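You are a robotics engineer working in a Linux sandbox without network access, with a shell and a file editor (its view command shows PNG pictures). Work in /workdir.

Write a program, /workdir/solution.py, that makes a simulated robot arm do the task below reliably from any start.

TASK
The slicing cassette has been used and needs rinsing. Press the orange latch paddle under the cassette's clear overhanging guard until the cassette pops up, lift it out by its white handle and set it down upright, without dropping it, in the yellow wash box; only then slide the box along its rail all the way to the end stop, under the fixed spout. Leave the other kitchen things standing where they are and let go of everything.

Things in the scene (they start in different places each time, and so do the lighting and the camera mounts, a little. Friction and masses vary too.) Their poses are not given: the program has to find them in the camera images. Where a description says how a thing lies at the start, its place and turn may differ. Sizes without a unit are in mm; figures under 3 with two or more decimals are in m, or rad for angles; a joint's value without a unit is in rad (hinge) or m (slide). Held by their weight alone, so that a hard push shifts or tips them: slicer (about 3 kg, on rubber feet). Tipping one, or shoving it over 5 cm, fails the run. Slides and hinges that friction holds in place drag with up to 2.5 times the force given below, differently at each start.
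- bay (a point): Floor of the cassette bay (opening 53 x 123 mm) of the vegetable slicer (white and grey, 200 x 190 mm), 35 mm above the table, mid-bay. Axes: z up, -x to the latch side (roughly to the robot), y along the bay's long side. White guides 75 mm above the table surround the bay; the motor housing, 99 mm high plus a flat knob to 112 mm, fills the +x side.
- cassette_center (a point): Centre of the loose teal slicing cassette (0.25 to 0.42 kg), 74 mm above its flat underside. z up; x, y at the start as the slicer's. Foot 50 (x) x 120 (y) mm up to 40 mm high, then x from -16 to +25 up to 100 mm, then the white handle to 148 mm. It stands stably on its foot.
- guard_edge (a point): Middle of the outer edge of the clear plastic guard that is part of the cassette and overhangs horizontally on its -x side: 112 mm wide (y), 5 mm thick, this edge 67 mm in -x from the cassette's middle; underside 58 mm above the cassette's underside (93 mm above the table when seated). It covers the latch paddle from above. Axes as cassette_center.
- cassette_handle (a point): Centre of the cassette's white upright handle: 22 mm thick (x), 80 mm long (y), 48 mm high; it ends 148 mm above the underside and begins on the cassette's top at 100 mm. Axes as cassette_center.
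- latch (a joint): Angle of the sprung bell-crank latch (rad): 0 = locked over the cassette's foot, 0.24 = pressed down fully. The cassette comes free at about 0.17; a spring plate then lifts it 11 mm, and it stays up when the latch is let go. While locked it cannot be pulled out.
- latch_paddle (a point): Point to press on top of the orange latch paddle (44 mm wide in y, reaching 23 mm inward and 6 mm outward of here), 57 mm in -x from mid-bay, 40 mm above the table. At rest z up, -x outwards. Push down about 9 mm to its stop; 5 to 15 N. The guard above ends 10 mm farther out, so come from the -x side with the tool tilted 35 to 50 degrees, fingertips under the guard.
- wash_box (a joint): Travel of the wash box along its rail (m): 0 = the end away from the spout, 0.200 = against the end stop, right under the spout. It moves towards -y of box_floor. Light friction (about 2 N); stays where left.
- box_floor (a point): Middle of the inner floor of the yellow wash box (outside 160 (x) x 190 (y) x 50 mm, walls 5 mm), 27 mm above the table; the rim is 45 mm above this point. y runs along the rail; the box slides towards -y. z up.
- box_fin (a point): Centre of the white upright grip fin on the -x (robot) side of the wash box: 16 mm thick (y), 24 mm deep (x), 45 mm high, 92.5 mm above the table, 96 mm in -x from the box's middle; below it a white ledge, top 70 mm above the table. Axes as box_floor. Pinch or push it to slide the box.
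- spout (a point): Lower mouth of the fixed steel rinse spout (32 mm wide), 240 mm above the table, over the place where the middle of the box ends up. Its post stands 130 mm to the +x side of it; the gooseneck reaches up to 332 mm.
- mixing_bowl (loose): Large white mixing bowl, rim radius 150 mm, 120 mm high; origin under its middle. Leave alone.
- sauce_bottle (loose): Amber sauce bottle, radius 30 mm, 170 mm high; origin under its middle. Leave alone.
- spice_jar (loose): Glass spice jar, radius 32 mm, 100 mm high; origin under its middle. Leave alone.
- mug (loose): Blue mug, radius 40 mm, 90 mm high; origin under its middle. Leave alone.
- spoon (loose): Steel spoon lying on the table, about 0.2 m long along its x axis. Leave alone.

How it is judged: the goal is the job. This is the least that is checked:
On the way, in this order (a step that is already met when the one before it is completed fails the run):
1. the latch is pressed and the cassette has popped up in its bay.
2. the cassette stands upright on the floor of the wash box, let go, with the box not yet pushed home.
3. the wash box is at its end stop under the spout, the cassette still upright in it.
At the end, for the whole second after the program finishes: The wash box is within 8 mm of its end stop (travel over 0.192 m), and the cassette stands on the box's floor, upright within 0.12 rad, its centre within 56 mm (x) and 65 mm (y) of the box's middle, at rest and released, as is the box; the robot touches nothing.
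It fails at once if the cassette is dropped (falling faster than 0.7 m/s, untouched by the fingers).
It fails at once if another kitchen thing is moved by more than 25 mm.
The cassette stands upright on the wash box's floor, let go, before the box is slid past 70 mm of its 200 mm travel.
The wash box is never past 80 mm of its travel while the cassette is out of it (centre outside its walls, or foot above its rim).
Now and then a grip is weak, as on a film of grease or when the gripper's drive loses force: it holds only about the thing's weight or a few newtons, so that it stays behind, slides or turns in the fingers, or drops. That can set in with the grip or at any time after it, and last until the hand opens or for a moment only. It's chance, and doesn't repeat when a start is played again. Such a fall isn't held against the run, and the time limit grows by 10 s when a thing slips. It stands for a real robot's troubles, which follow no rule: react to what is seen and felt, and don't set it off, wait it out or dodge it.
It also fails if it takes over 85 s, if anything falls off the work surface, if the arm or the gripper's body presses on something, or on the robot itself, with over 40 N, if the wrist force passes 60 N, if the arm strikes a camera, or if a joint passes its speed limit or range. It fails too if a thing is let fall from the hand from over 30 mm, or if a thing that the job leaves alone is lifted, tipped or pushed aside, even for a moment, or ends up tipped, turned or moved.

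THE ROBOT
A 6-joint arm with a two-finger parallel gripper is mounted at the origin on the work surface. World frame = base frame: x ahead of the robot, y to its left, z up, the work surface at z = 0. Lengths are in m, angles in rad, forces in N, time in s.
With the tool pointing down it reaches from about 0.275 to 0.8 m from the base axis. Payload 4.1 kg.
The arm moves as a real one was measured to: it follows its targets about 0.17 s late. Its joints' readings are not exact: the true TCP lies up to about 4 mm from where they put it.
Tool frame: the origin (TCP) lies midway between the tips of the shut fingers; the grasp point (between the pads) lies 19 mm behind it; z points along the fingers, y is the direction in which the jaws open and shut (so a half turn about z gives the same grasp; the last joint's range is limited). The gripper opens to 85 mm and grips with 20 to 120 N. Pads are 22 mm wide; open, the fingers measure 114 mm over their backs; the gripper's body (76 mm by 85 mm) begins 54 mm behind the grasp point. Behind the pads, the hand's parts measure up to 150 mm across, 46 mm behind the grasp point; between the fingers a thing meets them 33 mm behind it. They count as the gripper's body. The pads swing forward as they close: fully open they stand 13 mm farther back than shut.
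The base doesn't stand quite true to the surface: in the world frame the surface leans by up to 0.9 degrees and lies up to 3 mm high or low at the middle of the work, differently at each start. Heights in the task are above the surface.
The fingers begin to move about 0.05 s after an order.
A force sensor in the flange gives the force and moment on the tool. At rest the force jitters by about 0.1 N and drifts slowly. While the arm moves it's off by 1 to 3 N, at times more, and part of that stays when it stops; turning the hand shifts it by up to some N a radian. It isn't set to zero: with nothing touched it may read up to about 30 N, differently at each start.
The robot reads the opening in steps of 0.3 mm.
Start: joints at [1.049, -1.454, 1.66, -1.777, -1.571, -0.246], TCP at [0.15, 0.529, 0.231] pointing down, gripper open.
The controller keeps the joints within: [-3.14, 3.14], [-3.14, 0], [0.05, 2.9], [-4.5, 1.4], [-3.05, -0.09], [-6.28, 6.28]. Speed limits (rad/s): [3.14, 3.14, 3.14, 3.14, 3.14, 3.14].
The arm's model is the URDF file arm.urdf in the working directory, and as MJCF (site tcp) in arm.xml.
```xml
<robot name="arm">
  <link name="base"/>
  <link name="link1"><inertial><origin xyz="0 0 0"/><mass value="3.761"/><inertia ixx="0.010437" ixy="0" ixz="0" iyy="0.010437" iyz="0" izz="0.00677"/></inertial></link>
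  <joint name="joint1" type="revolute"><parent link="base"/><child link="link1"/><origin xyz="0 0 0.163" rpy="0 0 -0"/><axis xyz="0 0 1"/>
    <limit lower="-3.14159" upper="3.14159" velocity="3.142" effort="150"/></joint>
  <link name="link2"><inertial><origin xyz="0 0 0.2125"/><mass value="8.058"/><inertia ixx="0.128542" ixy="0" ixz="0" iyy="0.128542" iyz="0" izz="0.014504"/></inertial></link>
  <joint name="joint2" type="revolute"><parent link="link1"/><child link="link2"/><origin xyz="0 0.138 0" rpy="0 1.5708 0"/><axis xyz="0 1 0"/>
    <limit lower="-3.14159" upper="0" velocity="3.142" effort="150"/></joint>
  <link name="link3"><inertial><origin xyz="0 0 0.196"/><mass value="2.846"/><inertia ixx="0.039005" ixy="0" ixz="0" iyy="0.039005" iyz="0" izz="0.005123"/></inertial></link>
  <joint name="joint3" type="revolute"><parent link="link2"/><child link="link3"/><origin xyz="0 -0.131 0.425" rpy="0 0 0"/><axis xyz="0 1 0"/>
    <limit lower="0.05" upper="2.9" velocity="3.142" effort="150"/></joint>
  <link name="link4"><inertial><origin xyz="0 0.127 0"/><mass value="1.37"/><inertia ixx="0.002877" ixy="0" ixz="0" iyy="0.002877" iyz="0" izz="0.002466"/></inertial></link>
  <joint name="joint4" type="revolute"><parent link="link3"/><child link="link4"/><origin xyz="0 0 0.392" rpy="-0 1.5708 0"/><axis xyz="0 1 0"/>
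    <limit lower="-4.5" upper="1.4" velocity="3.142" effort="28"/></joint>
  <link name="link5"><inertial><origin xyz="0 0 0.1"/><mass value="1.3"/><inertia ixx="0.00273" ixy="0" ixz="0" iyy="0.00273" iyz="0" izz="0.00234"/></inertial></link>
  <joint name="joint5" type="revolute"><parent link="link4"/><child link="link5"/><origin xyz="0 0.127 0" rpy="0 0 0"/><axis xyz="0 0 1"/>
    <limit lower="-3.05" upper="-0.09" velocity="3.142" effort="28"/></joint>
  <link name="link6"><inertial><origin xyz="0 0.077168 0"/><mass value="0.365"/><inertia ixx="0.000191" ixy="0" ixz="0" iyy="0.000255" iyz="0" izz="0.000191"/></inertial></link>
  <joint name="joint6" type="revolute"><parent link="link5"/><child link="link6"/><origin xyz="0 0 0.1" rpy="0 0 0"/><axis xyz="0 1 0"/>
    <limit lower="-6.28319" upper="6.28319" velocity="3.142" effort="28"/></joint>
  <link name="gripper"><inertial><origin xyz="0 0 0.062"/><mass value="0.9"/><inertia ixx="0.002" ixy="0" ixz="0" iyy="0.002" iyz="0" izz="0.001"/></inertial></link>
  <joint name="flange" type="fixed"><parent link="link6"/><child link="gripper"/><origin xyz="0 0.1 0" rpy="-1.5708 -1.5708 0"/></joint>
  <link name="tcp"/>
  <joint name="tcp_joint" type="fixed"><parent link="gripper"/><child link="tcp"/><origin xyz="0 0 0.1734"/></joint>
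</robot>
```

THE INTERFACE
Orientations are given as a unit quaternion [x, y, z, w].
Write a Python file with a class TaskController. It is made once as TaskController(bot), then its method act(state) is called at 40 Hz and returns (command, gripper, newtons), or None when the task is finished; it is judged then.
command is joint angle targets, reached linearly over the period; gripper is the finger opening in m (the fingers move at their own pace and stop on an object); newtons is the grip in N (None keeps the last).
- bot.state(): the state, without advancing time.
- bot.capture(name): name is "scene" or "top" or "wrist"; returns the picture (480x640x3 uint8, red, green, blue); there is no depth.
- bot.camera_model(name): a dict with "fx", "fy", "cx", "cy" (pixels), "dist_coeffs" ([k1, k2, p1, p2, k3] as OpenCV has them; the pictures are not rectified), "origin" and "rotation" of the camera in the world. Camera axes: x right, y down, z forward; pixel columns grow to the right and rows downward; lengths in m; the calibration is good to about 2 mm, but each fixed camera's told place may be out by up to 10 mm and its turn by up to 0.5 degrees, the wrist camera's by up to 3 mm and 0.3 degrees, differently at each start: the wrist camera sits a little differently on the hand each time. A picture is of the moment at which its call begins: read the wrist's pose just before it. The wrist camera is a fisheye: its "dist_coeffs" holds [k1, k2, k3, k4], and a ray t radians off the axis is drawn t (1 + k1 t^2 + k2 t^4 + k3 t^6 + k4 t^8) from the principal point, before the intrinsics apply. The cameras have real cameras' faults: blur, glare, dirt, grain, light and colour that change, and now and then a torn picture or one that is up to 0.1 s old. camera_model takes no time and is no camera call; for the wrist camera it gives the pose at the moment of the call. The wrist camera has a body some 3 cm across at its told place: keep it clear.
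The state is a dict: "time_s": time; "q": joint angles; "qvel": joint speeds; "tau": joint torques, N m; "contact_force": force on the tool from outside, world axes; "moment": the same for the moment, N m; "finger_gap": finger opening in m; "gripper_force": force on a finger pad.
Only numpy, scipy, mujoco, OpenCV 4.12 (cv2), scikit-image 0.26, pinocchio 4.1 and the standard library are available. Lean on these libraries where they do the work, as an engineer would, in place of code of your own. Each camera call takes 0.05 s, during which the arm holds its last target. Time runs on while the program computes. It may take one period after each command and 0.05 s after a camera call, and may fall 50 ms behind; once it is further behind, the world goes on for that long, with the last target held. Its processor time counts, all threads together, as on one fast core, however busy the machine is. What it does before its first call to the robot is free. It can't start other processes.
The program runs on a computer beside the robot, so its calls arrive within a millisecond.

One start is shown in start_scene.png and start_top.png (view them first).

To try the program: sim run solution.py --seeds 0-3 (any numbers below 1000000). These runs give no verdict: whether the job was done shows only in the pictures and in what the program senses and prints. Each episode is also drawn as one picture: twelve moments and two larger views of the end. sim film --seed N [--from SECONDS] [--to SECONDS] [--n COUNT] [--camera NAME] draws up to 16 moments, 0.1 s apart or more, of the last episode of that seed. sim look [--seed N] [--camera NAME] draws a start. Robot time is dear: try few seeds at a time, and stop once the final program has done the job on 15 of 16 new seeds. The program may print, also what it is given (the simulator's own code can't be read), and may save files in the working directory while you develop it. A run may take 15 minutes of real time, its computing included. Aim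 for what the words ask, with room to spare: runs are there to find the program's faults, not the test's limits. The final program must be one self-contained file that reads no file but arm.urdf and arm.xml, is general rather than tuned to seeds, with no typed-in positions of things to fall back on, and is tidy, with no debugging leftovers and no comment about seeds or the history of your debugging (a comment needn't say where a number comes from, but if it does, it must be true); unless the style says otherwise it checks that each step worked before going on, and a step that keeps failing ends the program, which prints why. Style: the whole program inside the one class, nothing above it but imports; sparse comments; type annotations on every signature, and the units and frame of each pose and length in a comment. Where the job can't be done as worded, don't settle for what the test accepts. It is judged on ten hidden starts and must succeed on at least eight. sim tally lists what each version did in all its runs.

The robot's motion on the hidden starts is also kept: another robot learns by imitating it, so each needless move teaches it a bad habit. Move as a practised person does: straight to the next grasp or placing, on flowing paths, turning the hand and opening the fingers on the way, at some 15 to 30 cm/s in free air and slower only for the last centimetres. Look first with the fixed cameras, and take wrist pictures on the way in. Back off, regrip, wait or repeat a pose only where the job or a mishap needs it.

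View /workdir/start_scene.png

View /workdir/start_top.png

```bash
cd /workdir; ls -la; cat arm.xml; sim --help; sim run --help; sim look --help; sim film --help; nproc; free -g
```

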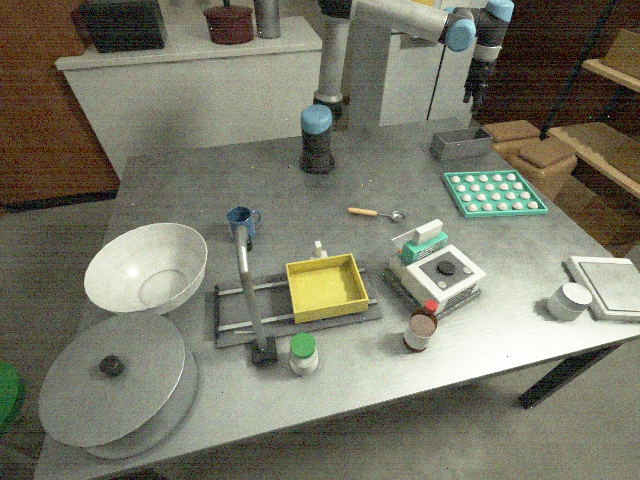

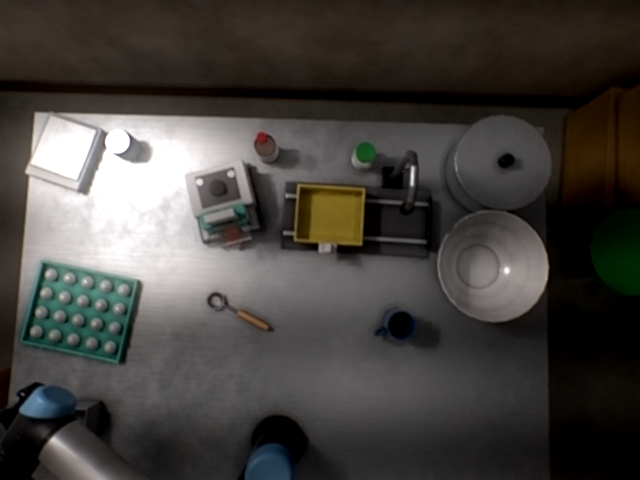

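```text
total 1012
drwxr-xr-x  3 agent agent   4096 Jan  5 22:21 .
drwxr-xr-x 23 root  root    4096 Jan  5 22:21 ..
-rw-r--r--  1 agent agent   2853 Jan  1  1970 arm.urdf
-rw-r--r--  1 agent agent   1908 Jan  1  1970 arm.xml
drwxr-xr-x  2 agent agent   4096 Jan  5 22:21 pics
-rw-r--r--  1 agent agent 667259 Jan  1  1970 start_scene.png
-rw-r--r--  1 agent agent 346550 Jan  1  1970 start_top.png
<mujoco model="arm">
  <compiler angle="radian" eulerseq="XYZ"/>
  <worldbody>
    <body name="link1" pos="0 0 0.163" euler="0 0 -0">
      <joint name="joint1" axis="0 0 1" range="-3.14159 3.14159" armature="2.92"/>
      <inertial pos="0 0 0" mass="3.761" fullinertia="0.010437 0.010437 0.00677 0 0 0"/>
      <body name="link2" pos="0 0.138 0" euler="0 1.5708 0">
        <joint name="joint2" axis="0 1 0" range="-3.14159 0" armature="2.92"/>
        <inertial pos="0 0 0.2125" mass="8.058" fullinertia="0.128542 0.128542 0.014504 0 0 0"/>
        <body name="link3" pos="0 -0.131 0.425" euler="0 0 0">
          <joint name="joint3" axis="0 1 0" range="0.05 2.9" armature="2.59"/>
          <inertial pos="0 0 0.196" mass="2.846" fullinertia="0.039005 0.039005 0.005123 0 0 0"/>
          <body name="link4" pos="0 0 0.392" euler="-0 1.5708 0">
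            <joint name="joint4" axis="0 1 0" range="-4.5 1.4" armature="0.302"/>
            <inertial pos="0 0.127 0" mass="1.37" fullinertia="0.002877 0.002877 0.002466 0 0 0"/>
            <body name="link5" pos="0 0.127 0" euler="0 0 0">
              <joint name="joint5" axis="0 0 1" range="-3.05 -0.09" armature="0.297"/>
              <inertial pos="0 0 0.1" mass="1.3" fullinertia="0.00273 0.00273 0.00234 0 0 0"/>
              <body name="link6" pos="0 0 0.1" euler="0 0 0">
                <joint name="joint6" axis="0 1 0" range="-6.28319 6.28319" armature="0.292"/>
                <inertial pos="0 0.077168 0" mass="0.365" fullinertia="0.000191 0.000255 0.000191 0 0 0"/>
                <body name="gripper" pos="0 0.1 0" euler="-1.5708 -1.5708 0">
                  <inertial pos="0 0 0.062" mass="0.9" diaginertia="0.002 0.002 0.001"/>
                  <site name="tcp" pos="0 0 0.1734"/>
                </body>
              </body>
            </body>
          </body>
        </body>
      </body>
    </body>
  </worldbody>
</mujoco>usage: sim [-h] {run,look,film,tally} ...

positional arguments:
  {run,look,film,tally}

options:
  -h, --help            show this help message and exit
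usage: sim run [-h] [--seeds SEEDS] [--film] program

positional arguments:
  program

options:
  -h, --help     show this help message and exit
  --seeds SEEDS
  --film
usage: sim look [-h] [--seed SEED] [--camera CAMERA]

options:
  -h, --help       show this help message and exit
  --seed SEED
  --camera CAMERA
usage: sim film [-h] [--seed SEED] [--from START] [--to STOP] [--n N]
                [--camera CAMERA]

options:
  -h, --help       show this help message and exit
  --seed SEED
  --from START
  --to STOP
  --n N
  --camera CAMERA
4
               total        used        free      shared  buff/cache   available
Mem:               7           0           6           0           0           7
Swap:              0           0           0
```

```bash
cd /workdir; mkdir -p data dev; cat > dev/grab.py <<'E'
import numpy as np, pickle, time, os
class TaskController:
    def __init__(s, bot):
        d={}
        for n in ("top","scene","wrist"):
            d[n]=([bot.capture(n) for _ in range(3 if n!='wrist' else 1)], bot.camera_model(n))
        d['state']=bot.state()
        name="data/g_%.5f.pkl"%(abs(d['top'][1]['origin'][0]))
        pickle.dump(d,open(name,'wb'))
        print(name)
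        for n in ("top","scene","wrist"): print(n,d[n][1])
        print(d['state'])
    def act(s,state): return None
E
time sim run dev/grab.py --seeds 0-1; ls pics data
```

```text
seed 0: ran (1.65 s)
  peaks (forces smoothed over 0.04 s; joint_speed as a share of its limit): {'wrist_N': 0.02, 'joint_speed': 0.0}
  printed:
    data/g_0.45034.pkl
    top {'fx': 439.7733333333333, 'fy': 439.7733333333333, 'cx': 319.5, 'cy': 239.5, 'dist_coeffs': array([-0.05,  0.06,  0.  ,  0.  ,  0.  ]), 'origin': array([ 0.45033823, -0.13186469,  1.29210808]), 'rotation': array([-0.70200064,  0.7094757 , -0.04162392,  0.04589977])}
    scene {'fx': 332.13333333333327, 'fy': 332.13333333333327, 'cx': 319.5, 'cy': 239.5, 'dist_coeffs': array([0.0016, 0.    , 0.    , 0.    , 0.    ]), 'origin': array([ 1.13192867, -0.27380983,  0.79705172]), 'rotation': array([ 0.74063435,  0.56774269, -0.21241846, -0.28984029])}
    wrist {'fx': 246.508, 'fy': 246.572, 'cx': 308.144, 'cy': 253.012, 'dist_coeffs': array([-0.02361,  0.00321, -0.00162, -0.00013]), 'origin': array([0.14973511, 0.61515782, 0.37309852]), 'rotation': array([ 0.97715929, -0.13583701, -0.02314259,  0.16177899])}
    {'time_s': 0.35, 'q': array([ 1.048908, -1.453524,  1.659972, -1.777296, -1.570812, -0.246108]), 'qvel': array([-0.00023296,  0.00055542,  0.00042146,  0.00054657,  0.00027995,
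            0.00028791]), 'tau': array([-1.09208277e-02, -2.82151147e+01, -2.26863160e+01, -2.51937277e+00,
           -1.26336665e-02, -4.93365280e-03]), 'contact_force': array([ 2.6152876 ,  4.76018366, -7.57051702]), 'moment': array([ 0.11380472, -0.15153234, -0.04724531]), 'gripper_force': 0.0, 'finger_gap': 0.085365}
seed 1: ran (1.65 s)
  peaks (forces smoothed over 0.04 s; joint_speed as a share of its limit): {'wrist_N': 0.02, 'joint_speed': 0.0}
  printed:
    data/g_0.44380.pkl
    top {'fx': 439.7733333333333, 'fy': 439.7733333333333, 'cx': 319.5, 'cy': 239.5, 'dist_coeffs': array([-0.05,  0.06,  0.  ,  0.  ,  0.  ]), 'origin': array([ 0.44380492, -0.1079184 ,  1.30908025]), 'rotation': array([-0.69862408,  0.71291814, -0.04150771,  0.04415014])}
    scene {'fx': 332.13333333333327, 'fy': 332.13333333333327, 'cx': 319.5, 'cy': 239.5, 'dist_coeffs': array([0.0016, 0.    , 0.    , 0.    , 0.    ]), 'origin': array([ 1.14554958, -0.28677954,  0.74669393]), 'rotation': array([ 0.74800895,  0.54497222, -0.2210385 , -0.30761969])}
    wrist {'fx': 246.508, 'fy': 246.572, 'cx': 308.144, 'cy': 253.012, 'dist_coeffs': array([-0.02361,  0.00321, -0.00162, -0.00013]), 'origin': array([0.1497329 , 0.61515897, 0.3731021 ]), 'rotation': array([ 0.97715931, -0.13583696, -0.02314253,  0.16177894])}
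    {'time_s': 0.35, 'q': array([ 1.048896, -1.453512,  1.66002 , -1.777332, -1.570836, -0.246096]), 'qvel': array([-6.07539088e-05,  4.98388114e-05, -1.10572176e-04,  9.63435278e-04,
           -3.31797767e-04, -4.95521936e-04]), 'tau': array([-4.17829375e-01, -2.76669964e+01, -2.27585206e+01, -2.54483062e+00,
           -6.29450120e-03, -6.00059764e-03]), 'contact_force': array([ 0.55514633, -4.41744491, -1.78491187]), 'moment': array([-0.04481625,  0.0106079 , -0.0489782 ]), 'gripper_force': 0.0, 'finger_gap': 0.085365}
2 run
data:
g_0.44380.pkl
g_0.45034.pkl

pics:

real	0m4.601s
user	0m0.015s
sys	0m0.011s
```

```bash
cd /workdir; rm data/*; sim run dev/grab.py --seeds 0-23 > dev/grab.log; python3 - <<'E'
import re,os,pickle,cv2,numpy as np
t=open('dev/grab.log').read()
for s,n in re.findall(r'seed (\d+):.*?(data/g_\S+pkl)',t,re.S):
    os.rename(n,f'data/s{s}.pkl')
for cam in('top','scene'):
  for k in range(2):
    ims=[pickle.load(open(f'data/s{s}.pkl','rb'))[cam][0][0][...,::-1] for s in range(12*k,12*k+12)]
    cv2.imwrite(f'dev/{cam}{k}.png',np.vstack([np.hstack(ims[i:i+3]) for i in range(0,12,3)]))
E
tail -3 dev/grab.log; sim tally
```

View /workdir/dev/top0.png

View /workdir/dev/scene0.png

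```text
           -0.0008137 ]), 'tau': array([ 1.60952319e-01, -2.77623609e+01, -2.27403008e+01, -2.53761485e+00,
            1.89094940e-02, -2.15597853e-03]), 'contact_force': array([-6.46167133,  3.82078468, -0.72134273]), 'moment': array([-0.02468937, -0.0443212 , -0.05080233]), 'gripper_force': 0.0, 'finger_gap': 0.085365}
24 run
version 1, dev/grab.py: 26 runs, on seeds 0-23; peak wrist force 0 N, highest fall 0 mm, largest shift of a thing to be left alone 0 mm
The program as it stands hasn't run.
```

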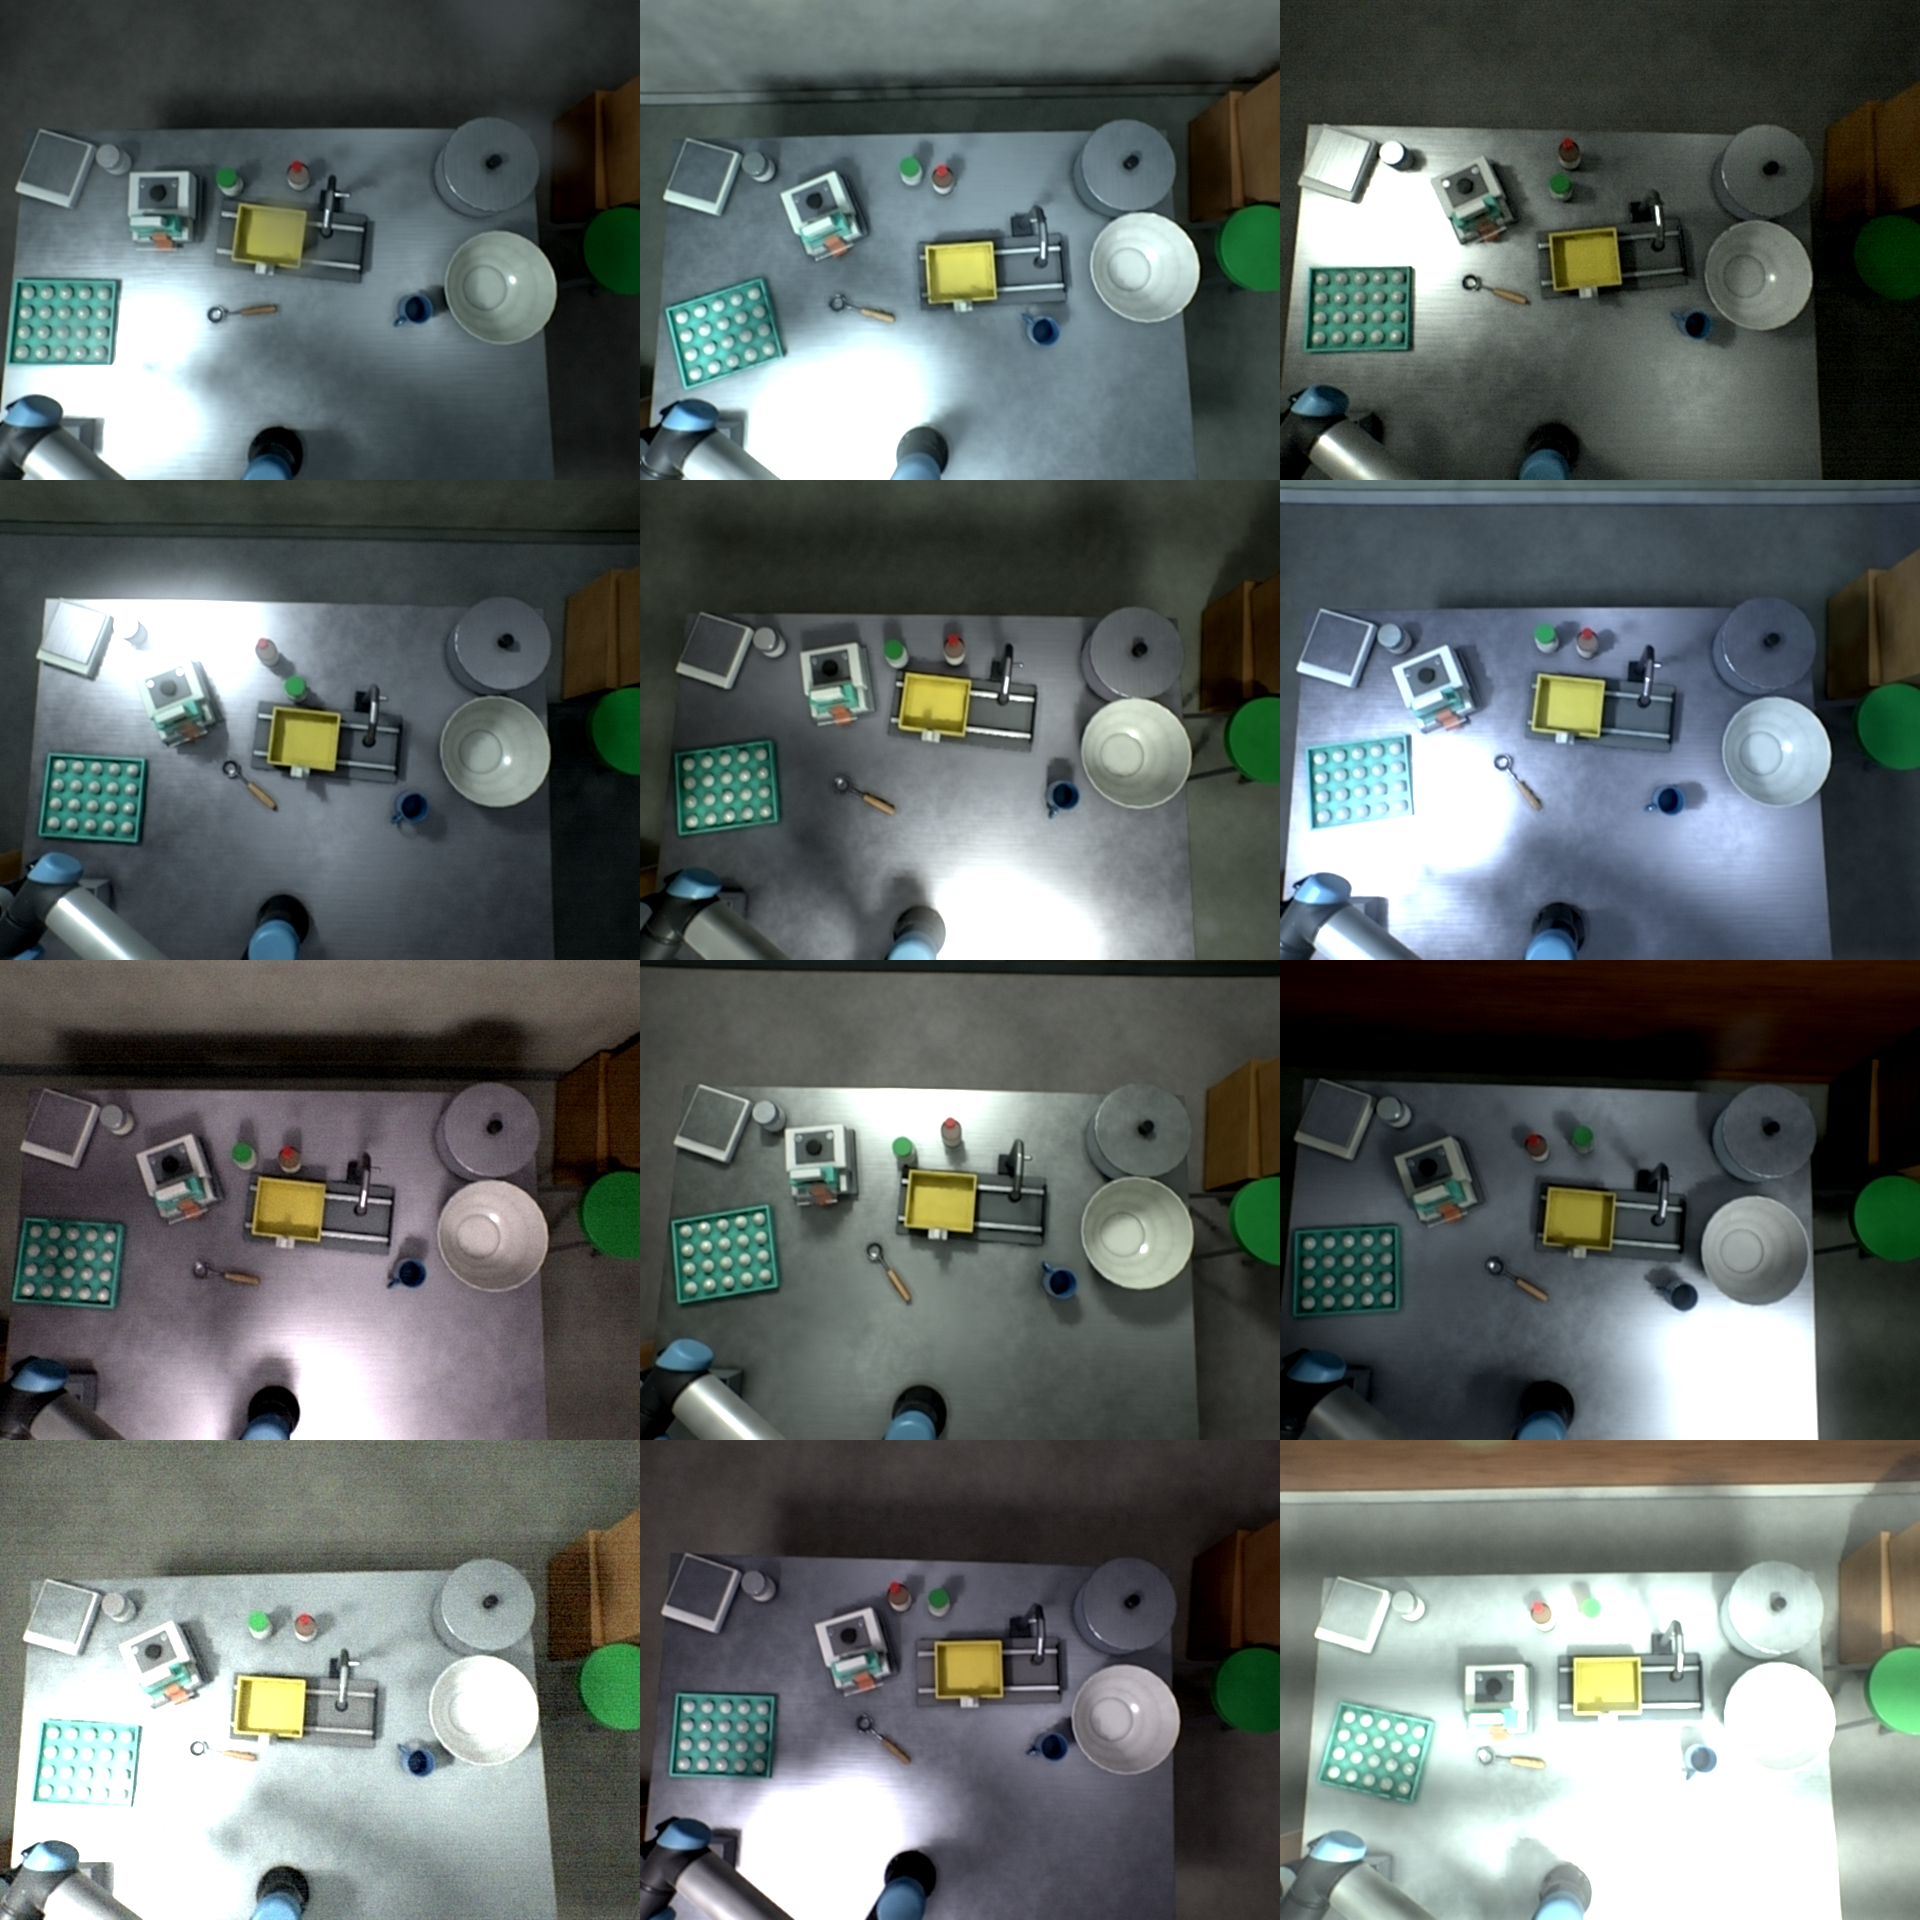

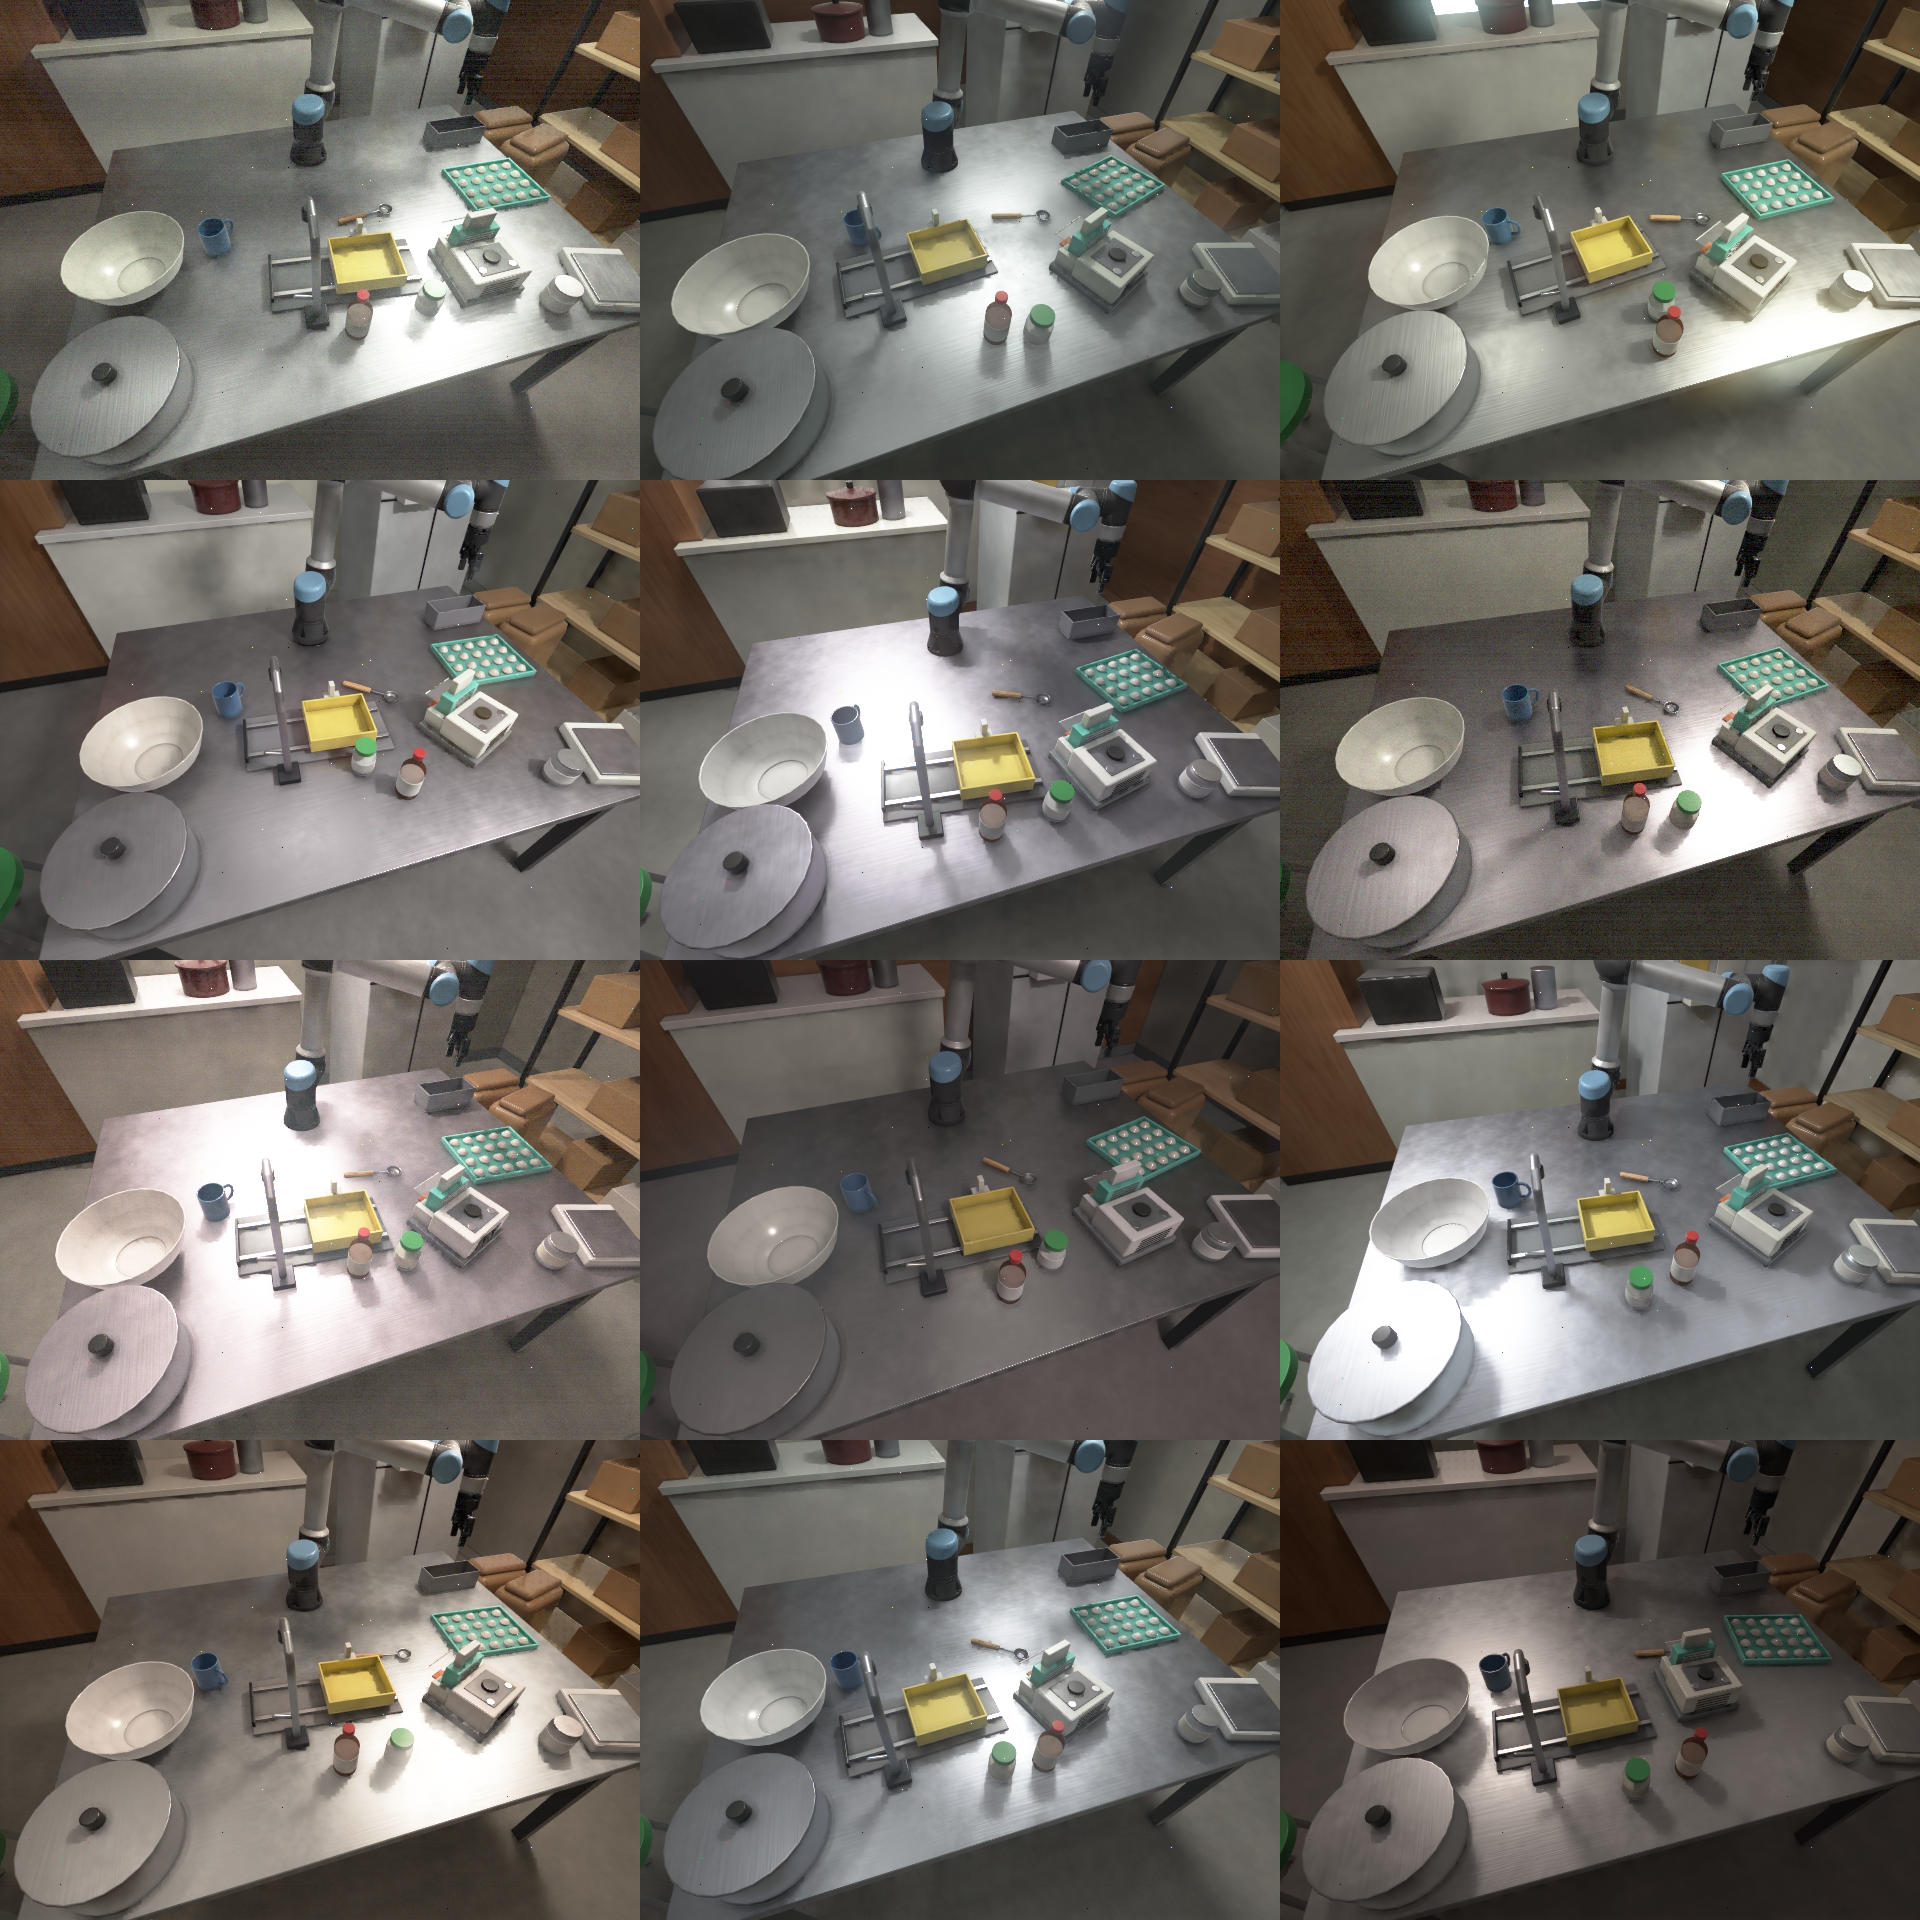

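```bash
cd /workdir; cat > dev/u.py <<'E'
import numpy as np,cv2,pickle
from scipy.spatial.transform import Rotation as R
def proj(c,P):
    p=(np.asarray(P,float)-c['origin'])@R.from_quat(c['rotation']).as_matrix()
    k=c['dist_coeffs']
    if len(k)==4:
        r=np.hypot(p[...,0],p[...,1])+1e-12;t=np.arctan2(r,p[...,2]);s=t*(1+k[0]*t**2+k[1]*t**4+k[2]*t**6+k[3]*t**8)/r
    else:
        r2=(p[...,0]**2+p[...,1]**2)/p[...,2]**2;s=(1+k[0]*r2+k[1]*r2**2+k[4]*r2**3)/p[...,2]
    return np.stack([c['cx']+c['fx']*s*p[...,0],c['cy']+c['fy']*s*p[...,1]],-1)
def ortho(im,c,x,y,z,h,n):
    g=np.linspace(h,-h,n);X,Y=np.meshgrid(x+g,y+g,indexing='ij')
    uv=proj(c,np.stack([X,Y,X*0+z],-1)).astype('f4')
    return cv2.remap(im,uv[...,0],uv[...,1],cv2.INTER_CUBIC)
def load(s): return pickle.load(open(f'/workdir/data/s{s}.pkl','rb'))
E
python3 - <<'E'
import sys;sys.path.insert(0,'dev')
from u import *
d=load(0);m=lambda n:np.mean(d[n][0],0).astype('u1')
a=ortho(m('top'),d['top'][1],.65,.28,.099,.2,800)
b=ortho(m('top'),d['top'][1],.6,0,.072,.2,800)
c=cv2.resize(m('scene')[190:340,380:580],None,fx=4,fy=4,interpolation=cv2.INTER_CUBIC)
w=cv2.resize(m('wrist'),(800,600))
cv2.imwrite('dev/a.png',np.vstack([np.hstack([a,b]),np.hstack([c,w])])[...,::-1])
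import mujoco
M=mujoco.MjModel.from_xml_path('arm.xml');D=mujoco.MjData(M);D.qpos[:]=d['state']['q'];mujoco.mj_kinematics(M,D)
Rt=D.site_xmat[0].reshape(3,3);print(Rt,D.site_xpos[0]);c=d['wrist'][1]
print(Rt.T@(c['origin']-D.site_xpos[0]),Rt.T@R.from_quat(c['rotation']).as_matrix())
E
```

View /workdir/dev/a.png

```text
[[ 2.72294326e-01  9.62214009e-01  3.92188915e-05]
 [ 9.62214009e-01 -2.72294327e-01  2.96124162e-05]
 [ 3.91725634e-05  2.96736740e-05 -9.99999999e-01]] [0.14975991 0.52920634 0.23132975]
[ 0.08270252 -0.02342376 -0.14176623] [[-6.88798162e-04 -9.46572155e-01 -3.22491365e-01]
 [ 9.99998909e-01 -2.30666940e-04 -1.45881273e-03]
 [ 1.30648341e-03 -3.22492018e-01  9.46571282e-01]]
```

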